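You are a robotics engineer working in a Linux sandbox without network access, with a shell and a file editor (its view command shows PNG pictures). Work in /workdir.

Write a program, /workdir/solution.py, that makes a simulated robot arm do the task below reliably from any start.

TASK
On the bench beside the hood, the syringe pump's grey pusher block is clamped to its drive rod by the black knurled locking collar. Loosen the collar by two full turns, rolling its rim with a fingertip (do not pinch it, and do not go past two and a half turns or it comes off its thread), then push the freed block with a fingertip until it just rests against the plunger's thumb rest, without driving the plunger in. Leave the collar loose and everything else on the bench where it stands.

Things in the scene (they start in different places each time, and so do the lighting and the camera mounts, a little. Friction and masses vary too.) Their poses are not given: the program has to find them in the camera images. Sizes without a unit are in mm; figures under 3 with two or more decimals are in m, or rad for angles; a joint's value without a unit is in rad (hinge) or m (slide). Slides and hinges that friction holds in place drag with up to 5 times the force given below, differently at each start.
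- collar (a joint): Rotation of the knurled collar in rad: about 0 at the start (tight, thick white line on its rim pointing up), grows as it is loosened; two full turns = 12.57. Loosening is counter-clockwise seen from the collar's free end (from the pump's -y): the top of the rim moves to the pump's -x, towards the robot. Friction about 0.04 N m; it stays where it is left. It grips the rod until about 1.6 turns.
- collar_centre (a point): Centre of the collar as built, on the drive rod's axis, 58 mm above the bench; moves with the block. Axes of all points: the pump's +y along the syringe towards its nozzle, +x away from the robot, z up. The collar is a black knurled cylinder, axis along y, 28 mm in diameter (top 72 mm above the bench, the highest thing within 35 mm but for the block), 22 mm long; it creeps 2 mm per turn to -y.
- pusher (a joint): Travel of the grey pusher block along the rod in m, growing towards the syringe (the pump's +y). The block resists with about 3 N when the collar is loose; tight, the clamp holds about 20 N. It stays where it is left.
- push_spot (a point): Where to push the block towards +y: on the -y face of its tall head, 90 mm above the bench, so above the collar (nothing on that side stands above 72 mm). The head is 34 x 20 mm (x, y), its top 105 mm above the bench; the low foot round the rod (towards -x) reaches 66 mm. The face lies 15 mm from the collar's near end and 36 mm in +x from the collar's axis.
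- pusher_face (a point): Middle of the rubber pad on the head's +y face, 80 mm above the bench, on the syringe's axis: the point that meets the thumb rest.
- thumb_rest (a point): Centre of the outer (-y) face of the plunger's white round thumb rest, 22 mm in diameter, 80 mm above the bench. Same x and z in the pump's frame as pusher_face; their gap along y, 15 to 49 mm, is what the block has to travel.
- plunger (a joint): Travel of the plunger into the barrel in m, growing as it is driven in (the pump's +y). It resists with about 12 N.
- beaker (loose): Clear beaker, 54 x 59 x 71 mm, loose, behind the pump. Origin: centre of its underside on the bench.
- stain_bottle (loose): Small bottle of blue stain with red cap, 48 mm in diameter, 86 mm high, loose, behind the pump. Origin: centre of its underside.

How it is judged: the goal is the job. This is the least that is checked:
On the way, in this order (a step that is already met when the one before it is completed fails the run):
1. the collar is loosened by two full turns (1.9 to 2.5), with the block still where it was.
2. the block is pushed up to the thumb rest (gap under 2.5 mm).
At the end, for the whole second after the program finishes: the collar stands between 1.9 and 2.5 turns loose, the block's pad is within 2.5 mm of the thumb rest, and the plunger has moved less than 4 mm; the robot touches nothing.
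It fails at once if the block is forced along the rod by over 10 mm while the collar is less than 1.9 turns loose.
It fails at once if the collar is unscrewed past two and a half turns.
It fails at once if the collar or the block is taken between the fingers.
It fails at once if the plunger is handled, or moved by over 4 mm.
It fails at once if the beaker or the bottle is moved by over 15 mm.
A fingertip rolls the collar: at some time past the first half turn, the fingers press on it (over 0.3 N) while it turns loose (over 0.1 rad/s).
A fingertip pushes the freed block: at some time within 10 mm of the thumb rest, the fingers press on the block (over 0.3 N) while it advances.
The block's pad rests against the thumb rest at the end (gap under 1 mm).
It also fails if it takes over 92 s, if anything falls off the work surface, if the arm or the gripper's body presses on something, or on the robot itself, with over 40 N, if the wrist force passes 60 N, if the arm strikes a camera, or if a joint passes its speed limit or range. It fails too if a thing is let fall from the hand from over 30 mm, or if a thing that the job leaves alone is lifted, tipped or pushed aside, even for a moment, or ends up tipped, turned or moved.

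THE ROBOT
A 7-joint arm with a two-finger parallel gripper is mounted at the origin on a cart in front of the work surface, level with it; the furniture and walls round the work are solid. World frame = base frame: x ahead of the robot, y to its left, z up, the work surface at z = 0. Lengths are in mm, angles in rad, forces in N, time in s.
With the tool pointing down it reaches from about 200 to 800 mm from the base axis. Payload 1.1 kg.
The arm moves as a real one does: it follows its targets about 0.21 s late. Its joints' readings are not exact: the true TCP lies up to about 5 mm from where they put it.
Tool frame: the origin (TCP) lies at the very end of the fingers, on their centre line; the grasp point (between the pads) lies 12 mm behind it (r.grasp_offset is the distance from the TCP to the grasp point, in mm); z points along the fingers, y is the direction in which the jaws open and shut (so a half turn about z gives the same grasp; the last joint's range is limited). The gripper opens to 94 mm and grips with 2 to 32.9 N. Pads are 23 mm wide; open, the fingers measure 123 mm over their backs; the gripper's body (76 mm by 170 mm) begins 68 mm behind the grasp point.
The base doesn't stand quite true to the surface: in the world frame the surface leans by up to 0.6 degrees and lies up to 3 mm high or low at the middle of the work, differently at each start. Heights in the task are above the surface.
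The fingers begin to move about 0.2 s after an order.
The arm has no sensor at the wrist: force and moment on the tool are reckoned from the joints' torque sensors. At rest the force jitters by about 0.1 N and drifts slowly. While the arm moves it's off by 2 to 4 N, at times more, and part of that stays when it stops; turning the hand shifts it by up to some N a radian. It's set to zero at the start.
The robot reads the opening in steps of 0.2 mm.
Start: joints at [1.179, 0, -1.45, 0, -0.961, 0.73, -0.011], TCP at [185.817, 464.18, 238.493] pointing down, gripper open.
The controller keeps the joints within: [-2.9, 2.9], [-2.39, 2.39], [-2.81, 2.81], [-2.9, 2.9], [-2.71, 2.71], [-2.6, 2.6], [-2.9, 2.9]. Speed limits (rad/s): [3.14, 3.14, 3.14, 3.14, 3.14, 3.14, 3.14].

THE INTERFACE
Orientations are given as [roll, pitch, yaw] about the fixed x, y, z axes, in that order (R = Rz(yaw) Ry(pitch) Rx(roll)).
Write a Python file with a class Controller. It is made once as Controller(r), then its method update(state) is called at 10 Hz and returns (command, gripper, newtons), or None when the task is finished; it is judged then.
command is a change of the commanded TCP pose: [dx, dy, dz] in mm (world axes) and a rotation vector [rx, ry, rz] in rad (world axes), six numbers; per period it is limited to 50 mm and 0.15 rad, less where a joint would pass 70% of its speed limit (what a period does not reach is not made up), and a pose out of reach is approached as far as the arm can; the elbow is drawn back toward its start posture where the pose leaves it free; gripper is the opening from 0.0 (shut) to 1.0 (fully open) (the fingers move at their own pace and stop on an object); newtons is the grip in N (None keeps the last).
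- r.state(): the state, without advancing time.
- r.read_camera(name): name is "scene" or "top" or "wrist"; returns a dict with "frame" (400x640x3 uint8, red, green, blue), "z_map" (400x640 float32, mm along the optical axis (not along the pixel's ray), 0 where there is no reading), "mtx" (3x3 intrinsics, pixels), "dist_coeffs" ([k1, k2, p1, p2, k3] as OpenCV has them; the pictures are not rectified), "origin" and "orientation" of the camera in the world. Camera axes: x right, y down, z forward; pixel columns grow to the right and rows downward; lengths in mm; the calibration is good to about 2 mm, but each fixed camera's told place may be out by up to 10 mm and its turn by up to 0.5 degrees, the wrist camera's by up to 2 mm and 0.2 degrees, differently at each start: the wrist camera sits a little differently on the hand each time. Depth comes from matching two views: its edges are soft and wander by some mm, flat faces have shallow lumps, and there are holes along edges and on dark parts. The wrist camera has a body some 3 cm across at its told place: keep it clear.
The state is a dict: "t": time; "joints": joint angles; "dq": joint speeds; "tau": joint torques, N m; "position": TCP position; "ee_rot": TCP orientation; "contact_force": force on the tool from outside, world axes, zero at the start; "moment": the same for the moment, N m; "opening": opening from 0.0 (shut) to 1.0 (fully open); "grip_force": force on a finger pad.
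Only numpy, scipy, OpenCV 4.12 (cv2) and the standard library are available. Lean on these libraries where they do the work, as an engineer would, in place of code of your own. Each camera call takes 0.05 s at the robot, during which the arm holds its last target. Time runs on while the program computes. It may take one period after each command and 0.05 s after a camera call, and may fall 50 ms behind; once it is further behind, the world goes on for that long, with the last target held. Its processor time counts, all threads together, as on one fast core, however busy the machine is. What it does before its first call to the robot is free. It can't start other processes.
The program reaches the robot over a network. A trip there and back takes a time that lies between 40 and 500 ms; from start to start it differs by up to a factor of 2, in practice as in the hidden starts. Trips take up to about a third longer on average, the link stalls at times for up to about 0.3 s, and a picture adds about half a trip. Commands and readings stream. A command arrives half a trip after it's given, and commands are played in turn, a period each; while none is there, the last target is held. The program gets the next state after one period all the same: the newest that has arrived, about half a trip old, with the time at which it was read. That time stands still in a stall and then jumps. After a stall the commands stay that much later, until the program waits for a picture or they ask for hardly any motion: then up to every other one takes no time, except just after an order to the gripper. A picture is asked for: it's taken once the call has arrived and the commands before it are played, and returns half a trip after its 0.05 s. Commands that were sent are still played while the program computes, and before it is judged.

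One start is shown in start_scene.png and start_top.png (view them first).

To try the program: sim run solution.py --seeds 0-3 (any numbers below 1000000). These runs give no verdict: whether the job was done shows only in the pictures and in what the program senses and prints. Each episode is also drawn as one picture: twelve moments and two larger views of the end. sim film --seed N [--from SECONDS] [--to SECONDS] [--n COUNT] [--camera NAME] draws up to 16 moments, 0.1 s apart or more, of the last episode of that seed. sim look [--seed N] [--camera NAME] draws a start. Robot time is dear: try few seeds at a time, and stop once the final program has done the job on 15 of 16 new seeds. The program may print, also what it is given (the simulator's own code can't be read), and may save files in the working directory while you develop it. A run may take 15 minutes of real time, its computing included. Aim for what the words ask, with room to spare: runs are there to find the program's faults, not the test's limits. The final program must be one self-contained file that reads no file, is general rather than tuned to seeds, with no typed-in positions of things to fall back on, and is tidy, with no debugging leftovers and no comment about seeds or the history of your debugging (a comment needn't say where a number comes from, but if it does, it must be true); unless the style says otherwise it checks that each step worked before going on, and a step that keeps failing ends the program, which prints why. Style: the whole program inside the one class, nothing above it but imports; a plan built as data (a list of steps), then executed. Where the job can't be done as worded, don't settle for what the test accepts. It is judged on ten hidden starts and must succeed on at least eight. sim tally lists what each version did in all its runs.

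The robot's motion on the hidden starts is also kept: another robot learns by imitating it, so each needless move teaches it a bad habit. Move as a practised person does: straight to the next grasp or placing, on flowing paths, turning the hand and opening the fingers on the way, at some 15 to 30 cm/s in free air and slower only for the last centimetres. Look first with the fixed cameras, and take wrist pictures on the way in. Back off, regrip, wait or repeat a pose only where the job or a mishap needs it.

View /workdir/start_scene.png

View /workdir/start_top.png

```bash
cd /workdir; ls -la; sim --help; sim run --help; sim look --help; sim film --help; nproc; python3 -c "import cv2,scipy;print(cv2.__version__,scipy.__version__)"; python3 -c "import matplotlib"
```

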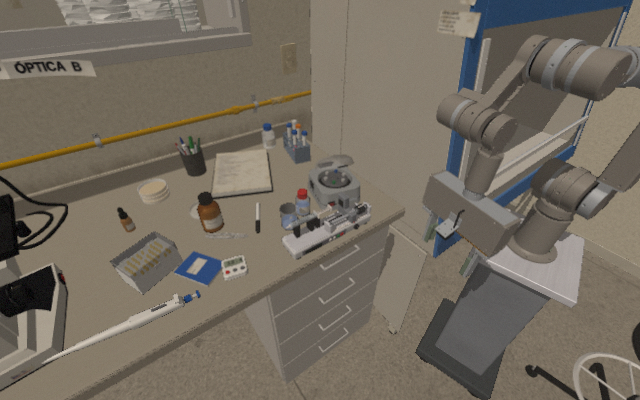

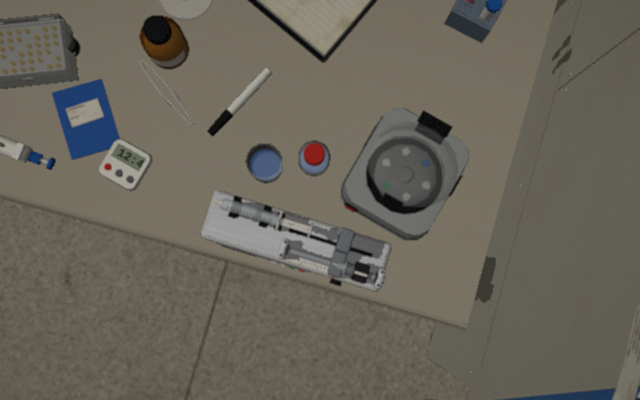

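```text
total 768
drwxr-xr-x  3 agent agent   4096 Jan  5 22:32 .
drwxr-xr-x 23 root  root    4096 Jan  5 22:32 ..
drwxr-xr-x  2 agent agent   4096 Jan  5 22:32 pics
-rw-r--r--  1 agent agent 407281 Jan  1  1970 start_scene.png
-rw-r--r--  1 agent agent 364421 Jan  1  1970 start_top.png
usage: sim [-h] {run,look,film,tally} ...

positional arguments:
  {run,look,film,tally}

options:
  -h, --help            show this help message and exit
usage: sim run [-h] [--seeds SEEDS] [--film] program

positional arguments:
  program

options:
  -h, --help     show this help message and exit
  --seeds SEEDS
  --film
usage: sim look [-h] [--seed SEED] [--camera CAMERA]

options:
  -h, --help       show this help message and exit
  --seed SEED
  --camera CAMERA
usage: sim film [-h] [--seed SEED] [--from START] [--to STOP] [--n N]
                [--camera CAMERA]

options:
  -h, --help       show this help message and exit
  --seed SEED
  --from START
  --to STOP
  --n N
  --camera CAMERA
4
4.12.0 1.16.1
Traceback (most recent call last):
  File "<string>", line 1, in <module>
    import matplotlib
ModuleNotFoundError: No module named 'matplotlib'
```

```bash
cd /workdir; mkdir -p dev data; cat > dev/cap.py <<'E'
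import numpy as np, pickle, time, os
class Controller:
    def __init__(s, r):
        s.r=r
    def update(s, st):
        d={n:s.r.read_camera(n) for n in ('top','scene','wrist')}
        d['st']=st
        k=len(os.listdir('/workdir/data'))
        pickle.dump(d,open('/workdir/data/cap_%d.pkl'%int(abs(d['top']['origin'][0])*1000),'wb'))
        print(st, s.r.state()['t'], dir(s.r))
        for n in ('top','scene','wrist'): print(n,{k:v for k,v in d[n].items() if k not in('frame','z_map')})
        return None
E
sim run dev/cap.py --seeds 0-3; ls data pics
```

```text
seed 0: ran (1.67 s)
  peaks (forces smoothed over 0.04 s; joint_speed as a share of its limit): {'wrist_N': 0.02, 'joint_speed': 0.0}
  printed:
    {'t': 0.0, 'joints': array([ 1.17948508e+00,  9.72028784e-04, -1.45148914e+00,  1.02031153e-04,
           -9.61324084e-01,  7.29560024e-01, -1.04695766e-02]), 'dq': array([-2.23004002e-03, -9.61039027e-04, -1.73003206e-03, -3.91381469e-05,
            9.13937782e-04,  3.21647240e-03,  3.78998255e-04]), 'tau': array([-3.02963628e-02, -1.57329698e+01,  2.05469567e+01, -4.64504157e-01,
            1.35055871e+00, -1.67184694e-03,  4.66229906e-03]), 'position': array([185.62644577, 463.8042959 , 237.69454681]), 'ee_rot': array([ 3.14147299e+00, -1.75146358e-03, -1.95162576e+00]), 'contact_force': array([0., 0., 0.]), 'moment': array([-0.00322644, -0.00208698, -0.00485308]), 'grip_force': 0.0, 'opening': 1.0001170461800384} 0.3583 ['Unreachable', '__class__', '__delattr__', '__dict__', '__dir__', '__doc__', '__eq__', '__format__', '__ge__', '__getattribute__', '__getstate__', '__gt__', '__hash__', '__init__', '__init_subclass__', '__le__', '__lt__', '__module__', '__ne__', '__new__', '__reduce__', '__reduce_ex__', '__repr__', '__setattr__', '__sizeof__', '__str__', '__subclasshook__', '__weakref__', 'grasp_offset', 'read_camera', 'state']
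    top {'mtx': array([[923.94946853,   0.        , 318.03062286],
           [  0.        , 923.94946853, 196.97567212],
           [  0.        ,   0.        ,   1.        ]]), 'dist_coeffs': array([0.17829843, 0.        , 0.        , 0.        , 0.        ]), 'origin': array([ 478.02574104,  458.50914051, 1497.73918368]), 'orientation': array([-3.07688142,  0.00431907, -1.57095566])}
    scene {'mtx': array([[289.61713195,   0.        , 322.84931111],
           [  0.        , 289.61713195, 197.04245073],
           [  0.        ,   0.        ,   1.        ]]), 'dist_coeffs': array([-0.00897014,  0.        ,  0.        ,  0.        ,  0.        ]), 'origin': array([147.9923983 , 954.07719333, 709.00114106]), 'orientation': array([-2.25576569,  0.0233721 , -2.53356964])}
    wrist {'mtx': array([[340.57153866,   0.        , 324.83353007],
           [  0.        , 340.57153866, 197.60925621],
           [  0.        ,   0.        ,   1.        ]]), 'dist_coeffs': array([-0.06379609,  0.        ,  0.        ,  0.        ,  0.        ]), 'origin': array([217.75254097, 532.4451207 , 390.74165788]), 'orientation': array([ 2.86002625e+00,  5.11426904e-04, -3.80243978e-01])}
seed 1: ran (1.66 s)
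  peaks (forces smoothed over 0.04 s; joint_speed as a share of its limit): {'wrist_N': 0.01, 'joint_speed': 0.0}
  printed:
    {'t': 0.0, 'joints': array([ 1.17950936e+00,  9.83932022e-04, -1.45151513e+00,  8.60138030e-05,
           -9.61319512e-01,  7.29617665e-01, -1.05080838e-02]), 'dq': array([-0.00195425, -0.0001709 ,  0.002654  ,  0.00164682,  0.00085945,
            0.00171864,  0.00083417]), 'tau': array([-1.34539840e-01, -2.01921066e+01,  2.05521181e+01, -4.74663225e-01,
            1.37952863e+00, -1.65253518e-02,  4.63339108e-03]), 'position': array([185.61173699, 463.78379581, 237.67611444]), 'ee_rot': array([ 3.14148787e+00, -1.84258710e-03, -1.95156488e+00]), 'contact_force': array([0., 0., 0.]), 'moment': array([ 0.00478907, -0.01095716,  0.00324179]), 'grip_force': 0.0, 'opening': 1.0001170461800384} 0.3333 ['Unreachable', '__class__', '__delattr__', '__dict__', '__dir__', '__doc__', '__eq__', '__format__', '__ge__', '__getattribute__', '__getstate__', '__gt__', '__hash__', '__init__', '__init_subclass__', '__le__', '__lt__', '__module__', '__ne__', '__new__', '__reduce__', '__reduce_ex__', '__repr__', '__setattr__', '__sizeof__', '__str__', '__subclasshook__', '__weakref__', 'grasp_offset', 'read_camera', 'state']
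    top {'mtx': array([[923.94946853,   0.        , 318.03062286],
           [  0.        , 923.94946853, 196.97567212],
           [  0.        ,   0.        ,   1.        ]]), 'dist_coeffs': array([0.17829843, 0.        , 0.        , 0.        , 0.        ]), 'origin': array([ 484.91204919,  458.47924335, 1487.77895589]), 'orientation': array([-3.10915506, -0.00385541, -1.58992757])}
    scene {'mtx': array([[289.61713195,   0.        , 322.84931111],
           [  0.        , 289.61713195, 197.04245073],
           [  0.        ,   0.        ,   1.        ]]), 'dist_coeffs': array([-0.00897014,  0.        ,  0.        ,  0.        ,  0.        ]), 'origin': array([171.59706722, 977.95380325, 705.01319569]), 'orientation': array([-2.25664183e+00, -9.55836687e-04, -2.47383797e+00])}
    wrist {'mtx': array([[340.57153866,   0.        , 324.83353007],
           [  0.        , 340.57153866, 197.60925621],
           [  0.        ,   0.        ,   1.        ]]), 'dist_coeffs': array([-0.06379609,  0.        ,  0.        ,  0.        ,  0.        ]), 'origin': array([217.74968074, 532.44431321, 390.74553769]), 'orientation': array([ 2.86002609e+00,  5.14712461e-04, -3.80238822e-01])}
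seed 2: ran (1.84 s)
  peaks (forces smoothed over 0.04 s; joint_speed as a share of its limit): {'wrist_N': 0.03, 'joint_speed': 0.0}
  printed:
    {'t': 0.0, 'joints': array([ 1.17952973e+00,  9.91741059e-04, -1.45150401e+00,  9.96431171e-05,
           -9.61338932e-01,  7.29626182e-01, -1.04953926e-02]), 'dq': array([ 0.00136661,  0.00066986,  0.00211959, -0.00179492,  0.00030671,
            0.00109659,  0.00054472]), 'tau': array([-4.94483139e-03, -1.57753786e+01,  2.05409757e+01, -4.60637058e-01,
            1.34606336e+00,  1.73750707e-03, -7.56455602e-04]), 'position': array([185.5948374 , 463.78368883, 237.67611863]), 'ee_rot': array([ 3.14147410e+00, -1.86707136e-03, -1.95155557e+00]), 'contact_force': array([0., 0., 0.]), 'moment': array([ 0.00120611,  0.00629235, -0.00342705]), 'grip_force': 0.0, 'opening': 1.0001170461800384} 0.5083 ['Unreachable', '__class__', '__delattr__', '__dict__', '__dir__', '__doc__', '__eq__', '__format__', '__ge__', '__getattribute__', '__getstate__', '__gt__', '__hash__', '__init__', '__init_subclass__', '__le__', '__lt__', '__module__', '__ne__', '__new__', '__reduce__', '__reduce_ex__', '__repr__', '__setattr__', '__sizeof__', '__str__', '__subclasshook__', '__weakref__', 'grasp_offset', 'read_camera', 'state']
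    top {'mtx': array([[923.94946853,   0.        , 318.03062286],
           [  0.        , 923.94946853, 196.97567212],
           [  0.        ,   0.        ,   1.        ]]), 'dist_coeffs': array([0.17829843, 0.        , 0.        , 0.        , 0.        ]), 'origin': array([ 459.6989884 ,  437.6790475 , 1519.85870538]), 'orientation': array([-3.07581368,  0.01279015, -1.60082761])}
    scene {'mtx': array([[289.61713195,   0.        , 322.84931111],
           [  0.        , 289.61713195, 197.04245073],
           [  0.        ,   0.        ,   1.        ]]), 'dist_coeffs': array([-0.00897014,  0.        ,  0.        ,  0.        ,  0.        ]), 'origin': array([140.67375723, 956.01878293, 710.27703255]), 'orientation': array([-2.26227299,  0.00615851, -2.49083778])}
    wrist {'mtx': array([[340.57153866,   0.        , 324.83353007],
           [  0.        , 340.57153866, 197.60925621],
           [  0.        ,   0.        ,   1.        ]]), 'dist_coeffs': array([-0.06379609,  0.        ,  0.        ,  0.        ,  0.        ]), 'origin': array([217.75505434, 532.44441373, 390.74139068]), 'orientation': array([ 2.86002606e+00,  5.10428395e-04, -3.80245353e-01])}
seed 3: ran (1.71 s)
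  peaks (forces smoothed over 0.04 s; joint_speed as a share of its limit): {'wrist_N': 0.02, 'joint_speed': 0.0}
  printed:
    {'t': 0.0, 'joints': array([ 1.17950443e+00,  9.87858337e-04, -1.45153414e+00,  9.13456728e-05,
           -9.61292607e-01,  7.29600616e-01, -1.04890926e-02]), 'dq': array([-6.36601491e-07,  1.12797406e-03, -1.78810657e-04, -1.82731473e-03,
           -5.42030270e-05,  1.43631291e-04, -3.86325942e-04]), 'tau': array([ 1.42245859e-01, -1.57594823e+01,  1.57859063e+01, -4.35822060e-01,
            1.34747915e+00,  3.43998842e-04,  5.56127741e-03]), 'position': array([185.61552256, 463.79205219, 237.66680981]), 'ee_rot': array([ 3.14148283e+00, -1.82151274e-03, -1.95158817e+00]), 'contact_force': array([0., 0., 0.]), 'moment': array([-0.00318733, -0.00443097, -0.00677572]), 'grip_force': 0.0, 'opening': 1.0001170461800384} 0.3833 ['Unreachable', '__class__', '__delattr__', '__dict__', '__dir__', '__doc__', '__eq__', '__format__', '__ge__', '__getattribute__', '__getstate__', '__gt__', '__hash__', '__init__', '__init_subclass__', '__le__', '__lt__', '__module__', '__ne__', '__new__', '__reduce__', '__reduce_ex__', '__repr__', '__setattr__', '__sizeof__', '__str__', '__subclasshook__', '__weakref__', 'grasp_offset', 'read_camera', 'state']
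    top {'mtx': array([[923.94946853,   0.        , 318.03062286],
           [  0.        , 923.94946853, 196.97567212],
           [  0.        ,   0.        ,   1.        ]]), 'dist_coeffs': array([0.17829843, 0.        , 0.        , 0.        , 0.        ]), 'origin': array([ 462.13665618,  443.69339672, 1511.54975959]), 'orientation': array([-3.0833358 ,  0.00386662, -1.58313247])}
    scene {'mtx': array([[289.61713195,   0.        , 322.84931111],
           [  0.        , 289.61713195, 197.04245073],
           [  0.        ,   0.        ,   1.        ]]), 'dist_coeffs': array([-0.00897014,  0.        ,  0.        ,  0.        ,  0.        ]), 'origin': array([145.73241374, 971.47464801, 707.76848795]), 'orientation': array([-2.24843258, -0.00869388, -2.46921098])}
    wrist {'mtx': array([[340.57153866,   0.        , 324.83353007],
           [  0.        , 340.57153866, 197.60925621],
           [  0.        ,   0.        ,   1.        ]]), 'dist_coeffs': array([-0.06379609,  0.        ,  0.        ,  0.        ,  0.        ]), 'origin': array([217.75773365, 532.4404225 , 390.73510154]), 'orientation': array([ 2.86001406e+00,  5.04496999e-04, -3.80252431e-01])}
4 run
data:
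cap_459698.pkl
cap_462136.pkl
cap_478025.pkl
cap_484912.pkl

pics:
```

```bash
cd /workdir; cat > dev/u.py <<'E'
import numpy as np, cv2, pickle, glob
from scipy.spatial.transform import Rotation as Ro
np.set_printoptions(precision=2,suppress=True,linewidth=200)
def cloud(c):
    v,u=np.mgrid[:400,:640]
    n=cv2.undistortPoints(np.stack([u,v],-1).reshape(-1,1,2).astype(np.float32),c['mtx'],c['dist_coeffs']).reshape(400,640,2)
    P=np.dstack([n,np.ones((400,640))])*c['z_map'][...,None]
    return P@Ro.from_euler('xyz',c['orientation']).as_matrix().T+c['origin']
def hm(c,lo=-10,hi=120):
    z=cloud(c)[...,2]
    im=cv2.applyColorMap(np.clip((z-lo)/(hi-lo)*255,0,255).astype(np.uint8),cv2.COLORMAP_TURBO)
    im[c['z_map']==0]=0
    return im
E
cat > dev/v.py <<'E'
from u import *
rows=[]
for f in sorted(glob.glob('../data/cap_*')):
    d=pickle.load(open(f,'rb'))
    rows.append(np.hstack([d['top']['frame'][...,::-1],hm(d['top']),d['wrist']['frame'][...,::-1]]))
cv2.imwrite('../a.png',np.vstack(rows))
d=pickle.load(open('../data/cap_478025.pkl','rb'))
a=cv2.resize(d['top']['frame'][170:310,190:410,::-1],None,fx=5,fy=5,interpolation=cv2.INTER_CUBIC)
b=cv2.resize(d['scene']['frame'][185:265,270:380,::-1],None,fx=10,fy=10,interpolation=cv2.INTER_CUBIC)
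cv2.imwrite('../b.png',np.vstack([a,b]))
P=cloud(d['top']);print(P[270,362],P[240,345],P[225,215])
E
cd dev; python3 v.py
```

View /workdir/a.png

View /workdir/b.png

```text
[459.02 400.25 144.3 ] [502.72 424.83 141.07] [526.   619.27 107.46]
```

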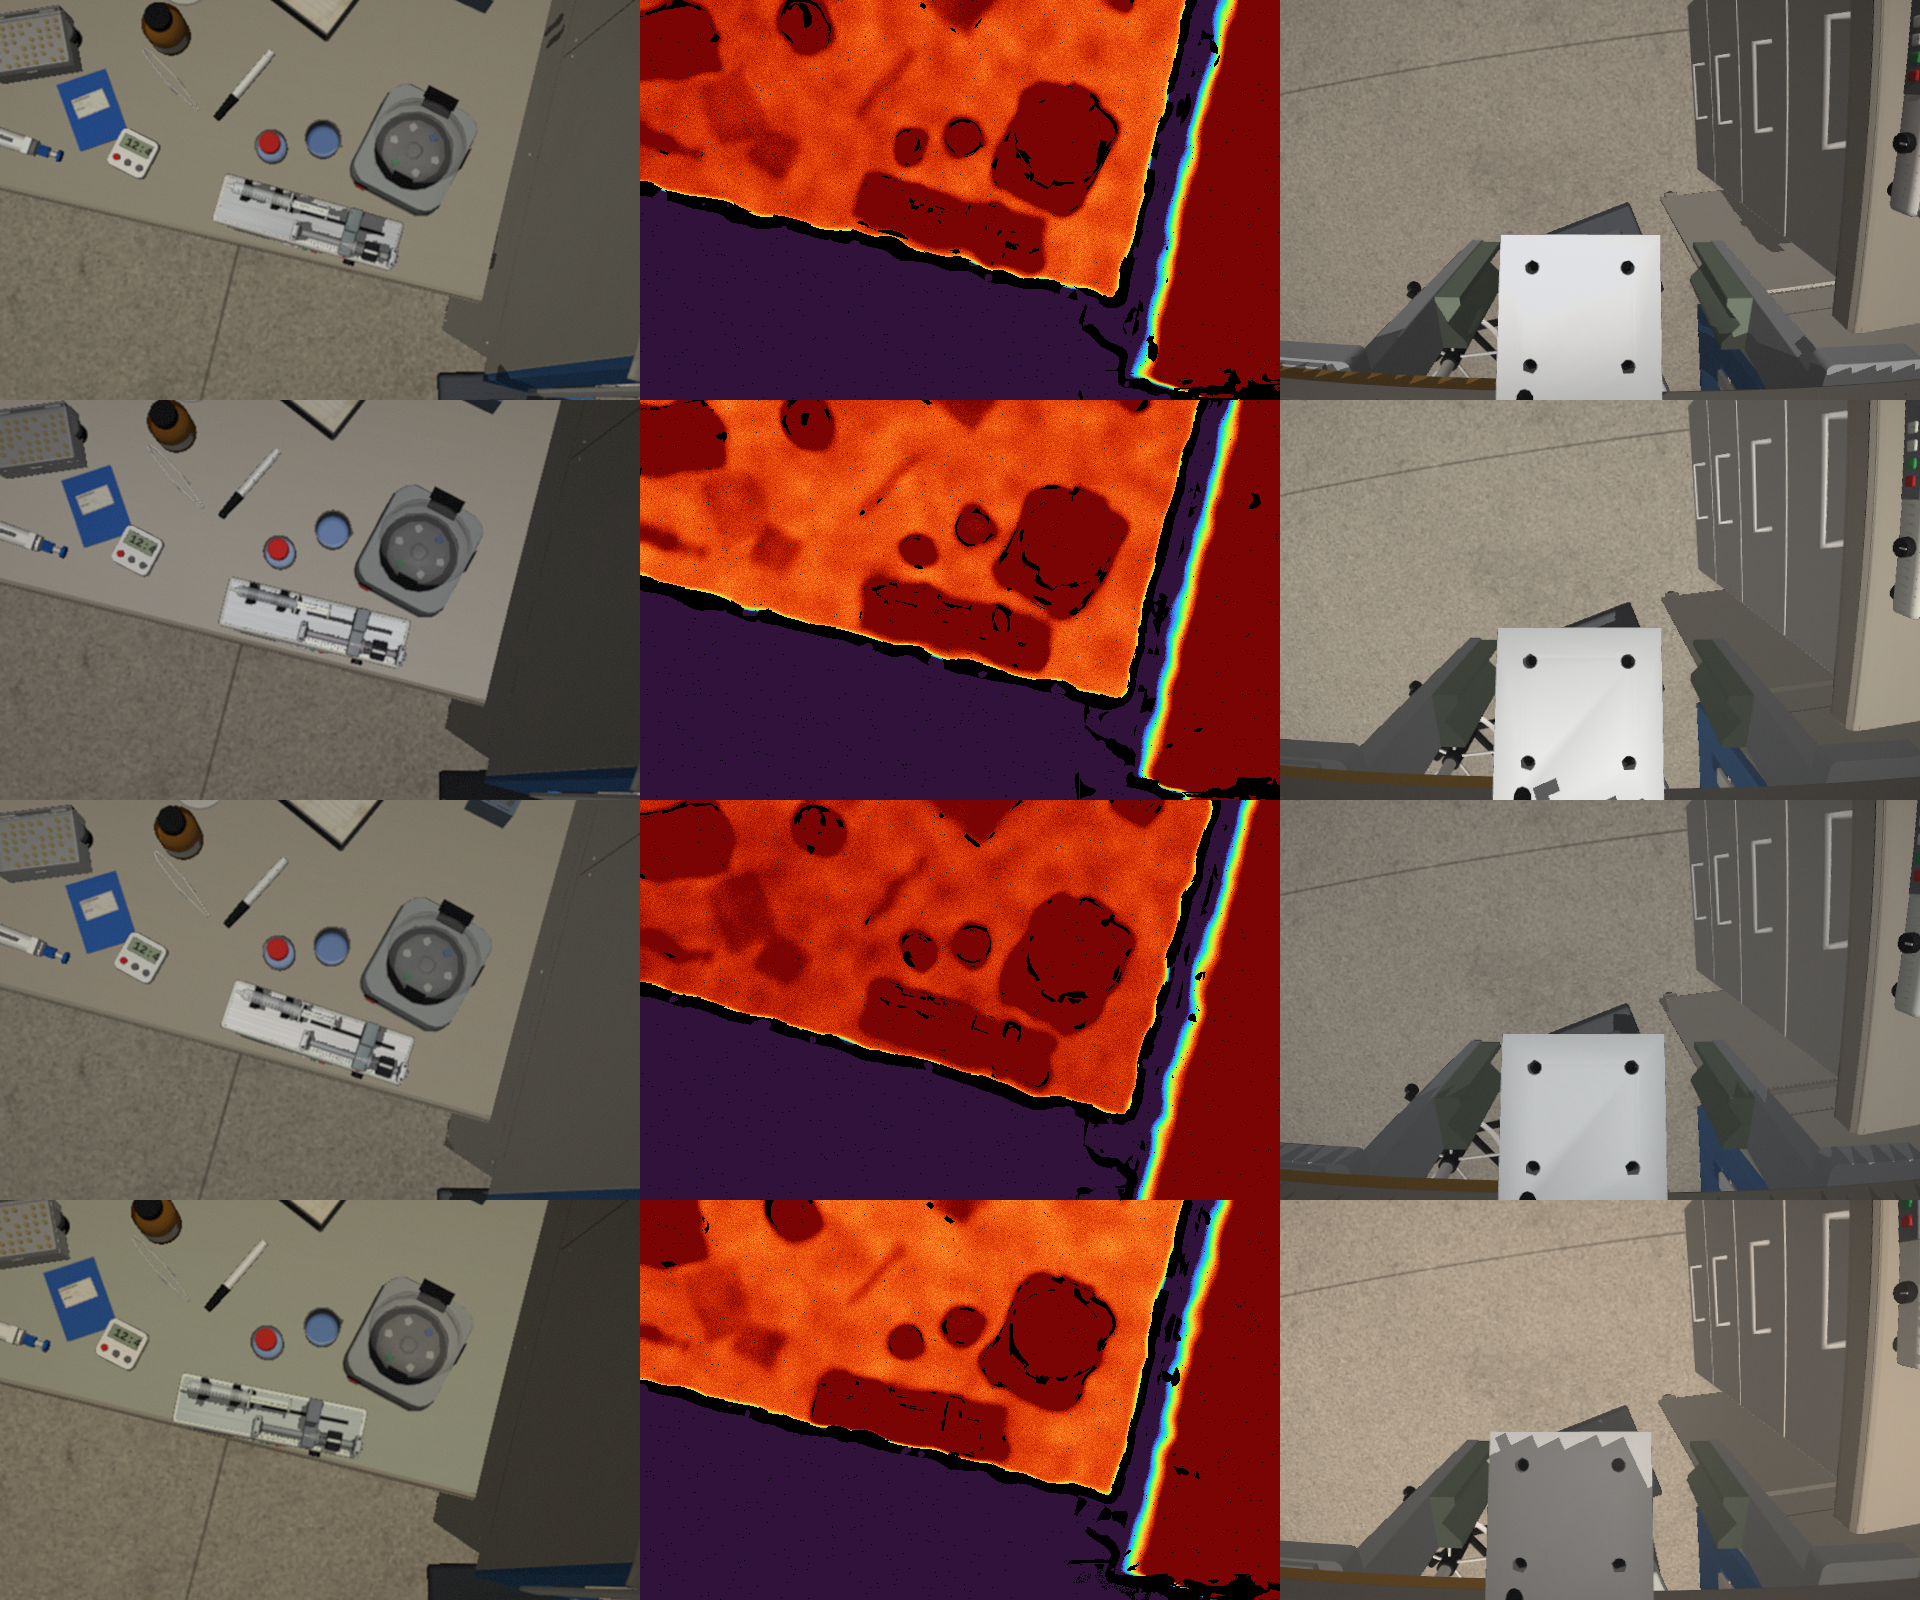

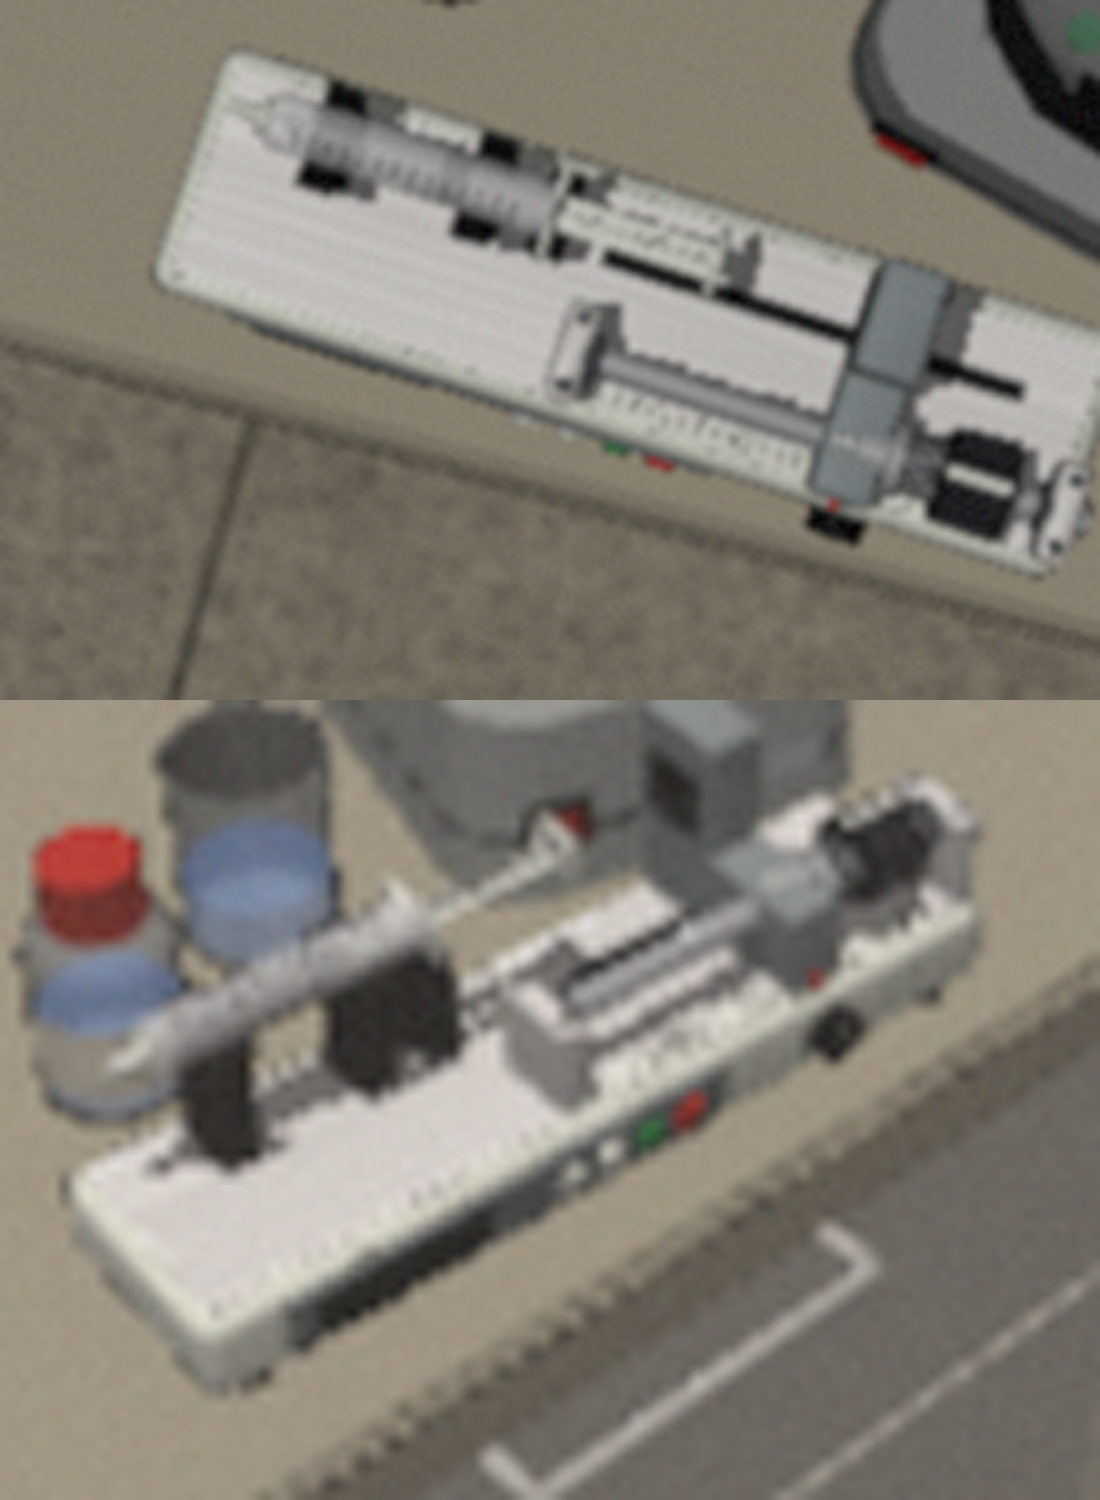

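```bash
cd /workdir/dev; cat > v.py <<'E'
from u import *
for f in sorted(glob.glob('../data/cap_*')):
    d=pickle.load(open(f,'rb'))
    P=cloud(d['top']);print(f,P[100,300],P[150,200],P[260,440],P[350,200],d['top']['z_map'][100,300])
    P=cloud(d['scene']);print(P[280,200],P[210,240],P[200,100],P[350,250],P[275,555])
    P=cloud(d['wrist']);print(P[300,300],P[260,620],P[100,200],d['wrist']['z_map'][230:400:20,300])
    R=Ro.from_euler('xyz',d['st']['ee_rot']).as_matrix()
    print('cam in tool',R.T@(d['wrist']['origin']-d['st']['position']),'\n',R.T@Ro.from_euler('xyz',d['wrist']['orientation']).as_matrix())
    T=(P-d['st']['position'])@R
    print(T[240,300],T[390,300],T[300,230],T[300,370],T[255,205],T[255,400])
cv2.imwrite('../a.png',np.vstack([cv2.resize(d['wrist']['frame'][...,::-1],None,fx=2,fy=2),cv2.resize(d['scene']['frame'][130:290,390:550,::-1],None,fx=8,fy=8,interpolation=cv2.INTER_CUBIC)]))
E
python3 v.py
```

View /workdir/a.png

```text
../data/cap_459698.pkl [705.24 476.45  98.57] [630.94 631.71 108.37] [451.72 269.58  96.37] [ 242.72  766.62 -803.68] 1434.7404
[635.16 809.82 103.9 ] [772.79 571.19  87.46] [1185.63  824.     91.03] [ 823.95  682.42 -814.67] [-96.09 130.99 -20.59]
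[202.22 504.64 342.04] [439.79 280.4   94.5 ] [-176.43  691.75 -798.12] [1153.4    57.23   55.83   55.42   55.07   54.9    56.04   54.07   54.36]
cam in tool [ -75.41   -4.32 -153.21] 
 [[-0.    0.96  0.28]
 [-1.   -0.    0.  ]
 [ 0.   -0.28  0.96]]
[ -52.78   -0.14 -100.24] [ -30.24   -0.28 -109.63] [ -43.81   11.33 -104.44] [ -44.08  -11.7  -104.71] [-10.18  48.4  -17.66] [ 501.2  -295.67 1048.66]
../data/cap_462136.pkl [695.35 474.16  92.66] [619.28 628.43  95.76] [446.32 263.3   92.65] [ 221.36  748.53 -815.47] 1430.1554
[645.33 822.69  98.  ] [775.3  593.29  99.19] [1164.16  852.83  103.88] [ 830.25  682.12 -813.86] [-79.26 111.83 -18.46]
[202.63 505.35 343.29] [440.4  279.71  93.69] [-178.26  692.48 -803.66] [56.59 54.21 54.51 54.18 53.36 53.4  52.24 52.83 51.13]
cam in tool [ -75.4    -4.31 -153.21] 
 [[-0.    0.96  0.28]
 [-1.   -0.    0.  ]
 [ 0.   -0.28  0.96]]
[ -53.38   -0.24 -101.68] [ -32.91   -0.51 -112.22] [ -44.31   11.09 -105.23] [ -44.81  -11.51 -105.87] [-10.56  48.09 -18.48] [ 498.15 -294.09 1042.13]
../data/cap_478025.pkl [715.23 491.78 108.37] [639.46 642.84 105.32] [473.64 282.07 106.25] [ 253.39  755.1  -781.93] 1401.9309
[639.43 791.88 119.18] [767.64 549.52 101.74] [1209.84  778.09  100.36] [ 841.36  660.28 -794.92] [-104.98  161.36  -13.73]
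[202.28 504.74 342.21] [437.15 283.41  98.03] [-176.55  691.8  -798.46] [1142.78   56.29   55.58   56.21   55.45   54.98   54.47   54.15   52.64]
cam in tool [ -75.4    -4.29 -153.18] 
 [[-0.    0.96  0.28]
 [-1.   -0.    0.  ]
 [ 0.   -0.28  0.96]]
[ -52.71   -0.1  -100.09] [ -31.64   -0.38 -110.98] [ -43.91   11.3  -104.6 ] [ -44.6   -11.55 -105.52] [-10.26  48.34 -17.86] [ 496.52 -293.25 1038.61]
../data/cap_484912.pkl [677.59 476.72  90.85] [604.13 628.54  94.59] [432.11 271.67  98.85] [ 189.85  744.27 -803.35] 1402.3326
[672.18 833.39  92.77] [798.97 604.31  93.82] [1205.15  859.62   91.84] [171.6  977.95 705.01] [-49.02 156.14  -6.33]
[202.17 504.55 341.88] [438.38 282.01  96.38] [-177.27  692.09 -800.6 ] [ 0.   56.5  55.45 55.94 55.   54.6  55.17 53.6  52.8 ]
cam in tool [ -75.4    -4.3  -153.21] 
 [[-0.    0.96  0.28]
 [-1.   -0.    0.  ]
 [ 0.   -0.28  0.96]]
[ -52.98   -0.16 -100.71] [ -31.53   -0.37 -110.88] [ -44.42   11.05 -105.39] [-39.69 -12.71 -97.93] [-10.09  48.49 -17.48] [ 497.25 -293.63 1040.36]
```

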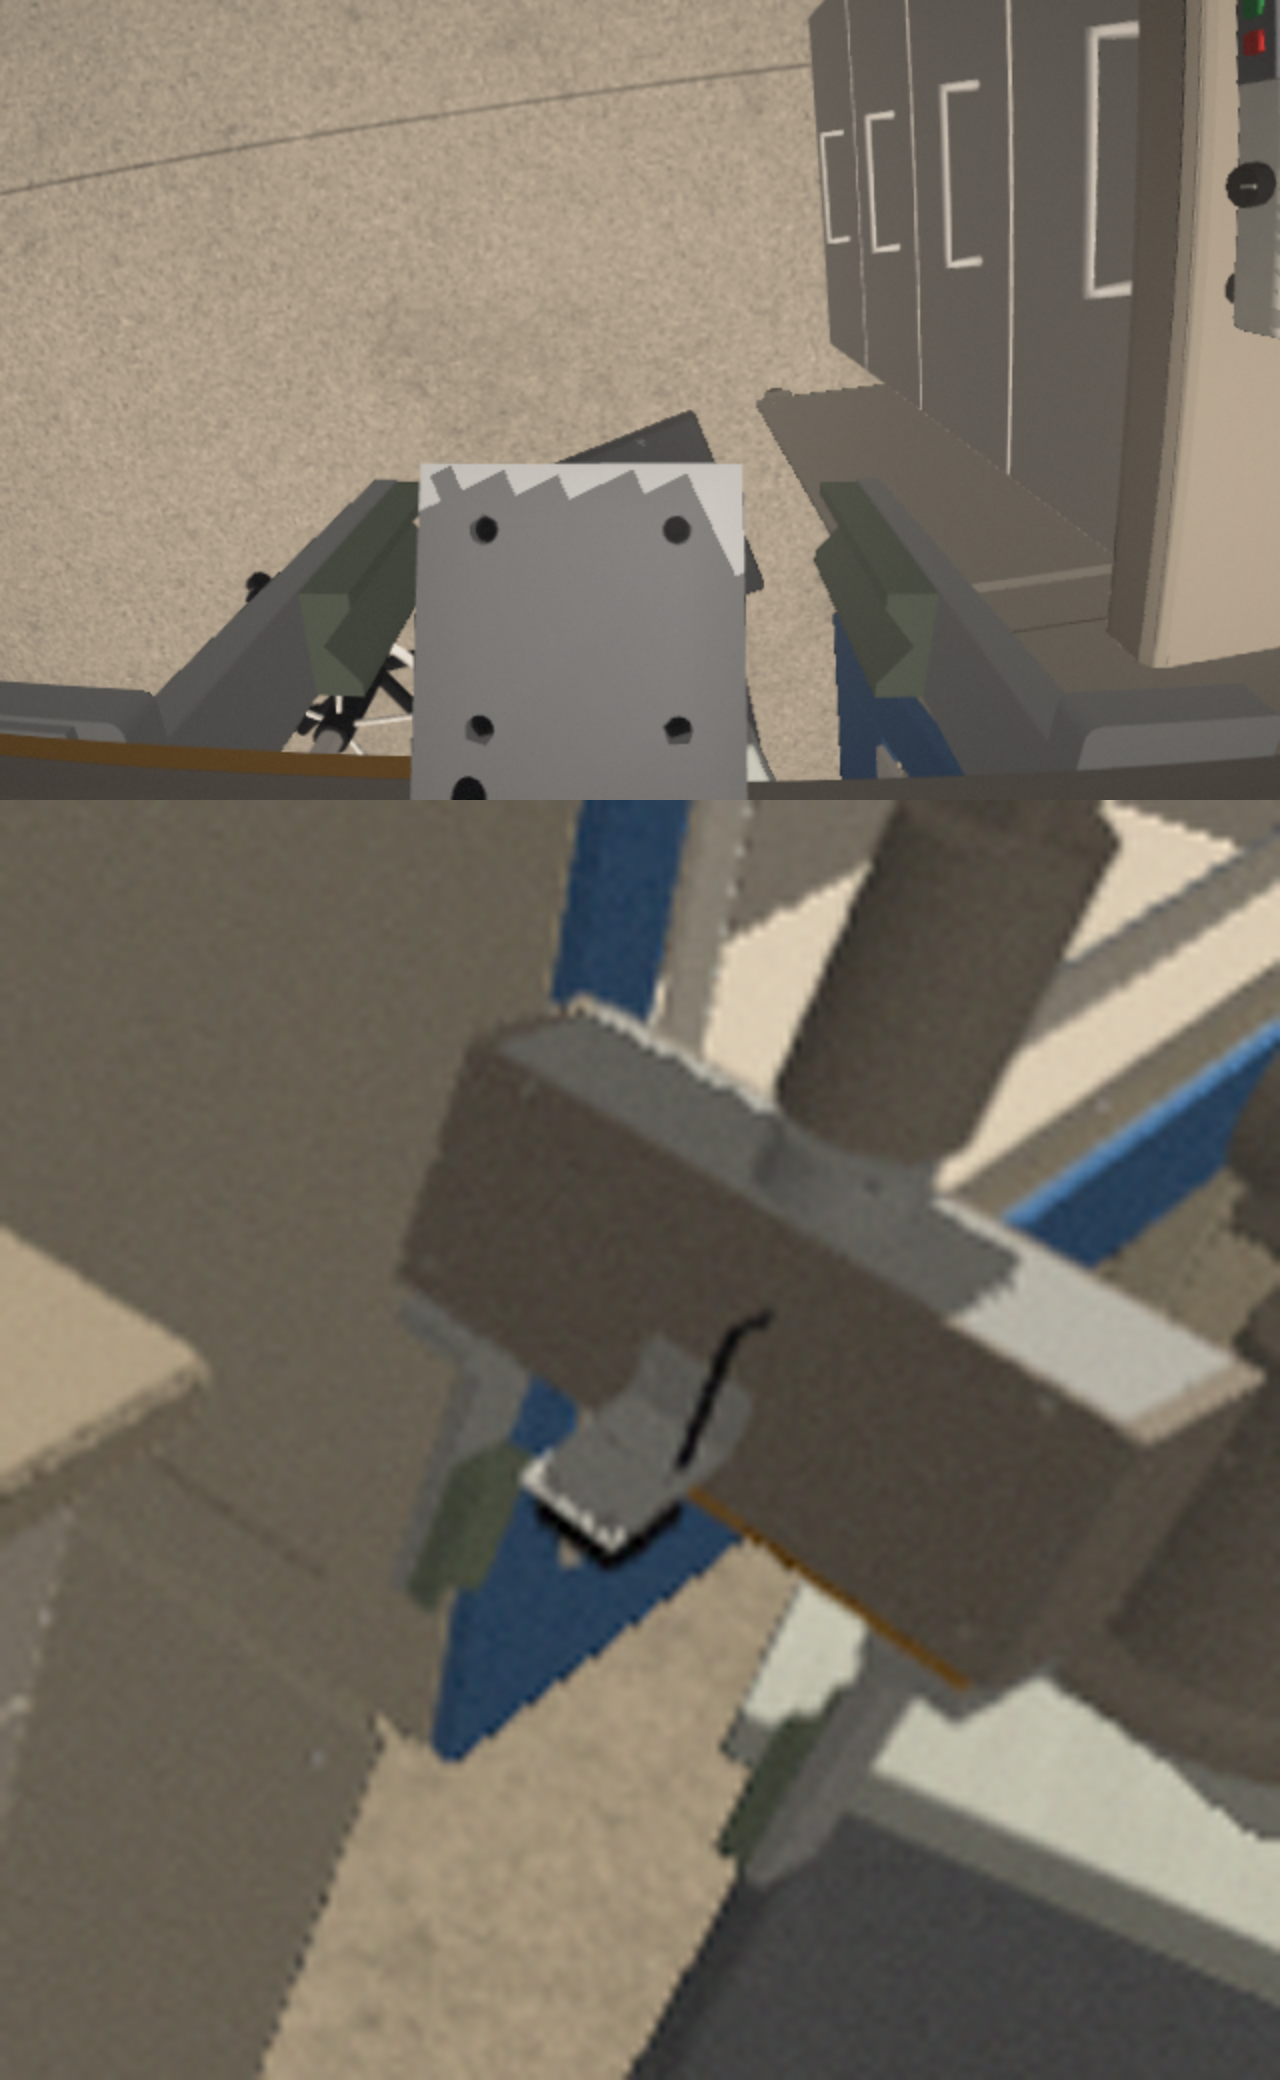

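```bash
cd /workdir/dev; cat > v.py <<'E'
from u import *
rows=[]
for f in sorted(glob.glob('../data/cap_*')):
    d=pickle.load(open(f,'rb'))
    rows.append(cv2.resize(np.hstack([d['top']['frame'][60:300,160:500,::-1],hm(d['top'],80,230)[60:300,160:500]]),None,fx=1.5,fy=1.5))
cv2.imwrite('../a.png',np.vstack(rows))
d=pickle.load(open('../data/cap_478025.pkl','rb'))
P=cloud(d['top']);print(P[266,386],P[235,370],P[225,240],P[100:200,370:480,2].max())
E
python3 v.py
cat > look.py <<'E'
import numpy as np, pickle
from scipy.spatial.transform import Rotation as Ro
class Controller:
    def __init__(s, r):
        s.r=r; s.g=s.run(); s.grip=1.0; s.log=[]; s.pics=[]; s.p=None
    def update(s, st):
        s.st=st
        if s.p is None: s.p=st['position'].copy(); s.R=Ro.from_euler('xyz',st['ee_rot'])
        s.log.append((st,s.p.copy()))
        c=next(s.g,None)
        if c is None: pickle.dump((s.log,s.pics),open('/workdir/data/look.pkl','wb'))
        return c
    def go(s,p,yaw,T,wait=5):
        n=int(T*10); p0=s.p.copy(); R0=s.R; rv=(Ro.from_euler('xyz',[np.pi,0,yaw])*R0.inv()).as_rotvec()
        for i in range(1,n+1+wait):
            u=min(i/n,1); u=u*u*(3-2*u); q=p0+(np.array(p)-p0)*u; R=Ro.from_rotvec(rv*u)*R0
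            c=np.r_[q-s.p,(R*s.R.inv()).as_rotvec()]; s.p=q; s.R=R
            yield c,s.grip,20
    def run(s):
        y=-1.87
        for p,yaw,g in [((450,370,260),y,1),((430,380,215),y,1),((470,350,215),y,0),((450,370,225),y-1.57,0),((500,350,225),y+1.57,0)]:
            s.grip=g
            yield from s.go(p,yaw,3.5 if yaw>y else 2)
            s.pics.append((s.r.read_camera('wrist'),s.r.read_camera('scene'),s.st)); print(s.st['joints'],s.st['position'],s.st['ee_rot'],s.st['contact_force'])
E
cd ..; sim run dev/look.py --seeds 0; ls pics
```

View /workdir/a.png

```text
[465.15 367.25 172.74] [508.51 391.57 206.38] [524.8  578.85 140.88] 1497.7391836842885
seed 0: ran (16.61 s)
  peaks (forces smoothed over 0.04 s; joint_speed as a share of its limit): {'wrist_N': 0.37, 'joint_speed': 0.44}
  printed:
    [ 6.79140320e-01  2.30494730e-01 -1.17281068e+00  8.27933856e-05
     -8.80389283e-01  8.56272465e-01 -5.92363207e-01] [450.11281685 370.15060052 260.95271289] [-3.14075283e+00  1.39413020e-03 -1.87007481e+00] [-2.59776671  2.19113634 -3.30450611]
    [ 0.71426896  0.2107815  -1.28598391  0.00132858 -0.87000699  0.77310375
     -0.55726884] [430.11588562 380.55084715 215.87046157] [ 3.14137601e+00  2.15757479e-03 -1.86995796e+00] [-2.23798692  0.25316507 -0.9895391 ]
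    [ 0.63089826  0.24535409 -1.24851325  0.00130361 -0.85822105  0.78804019
     -0.64068951] [470.05405725 350.51429547 215.8176089 ] [ 3.14142584e+00  1.95070049e-03 -1.86990581e+00] [-0.30075893  2.2108208  -1.90075   ]
    [ 6.77733242e-01  2.36541144e-01 -1.24025064e+00 -1.10810303e-03
     -8.64708621e-01  7.99788368e-01  9.76874030e-01] [451.51262476 369.62835082 224.60469073] [-3.14122717e+00  1.08437732e-03  2.84234822e+00] [ 5.7063733  -7.54682456 -0.05282233]
    [ 6.02501627e-01  3.14548376e-01 -1.15008279e+00  2.23467784e-04
     -8.36623576e-01  8.40989010e-01 -2.23927282e+00] [499.93961934 350.35550302 226.4089168 ] [ 3.14121942e+00  5.77923118e-04 -2.99794565e-01] [-9.9868624  -6.43924017 -1.02980861]
seed 0 drawn, picture: /workdir/pics/film_5_0.png
1 run
film_5_0.png
```

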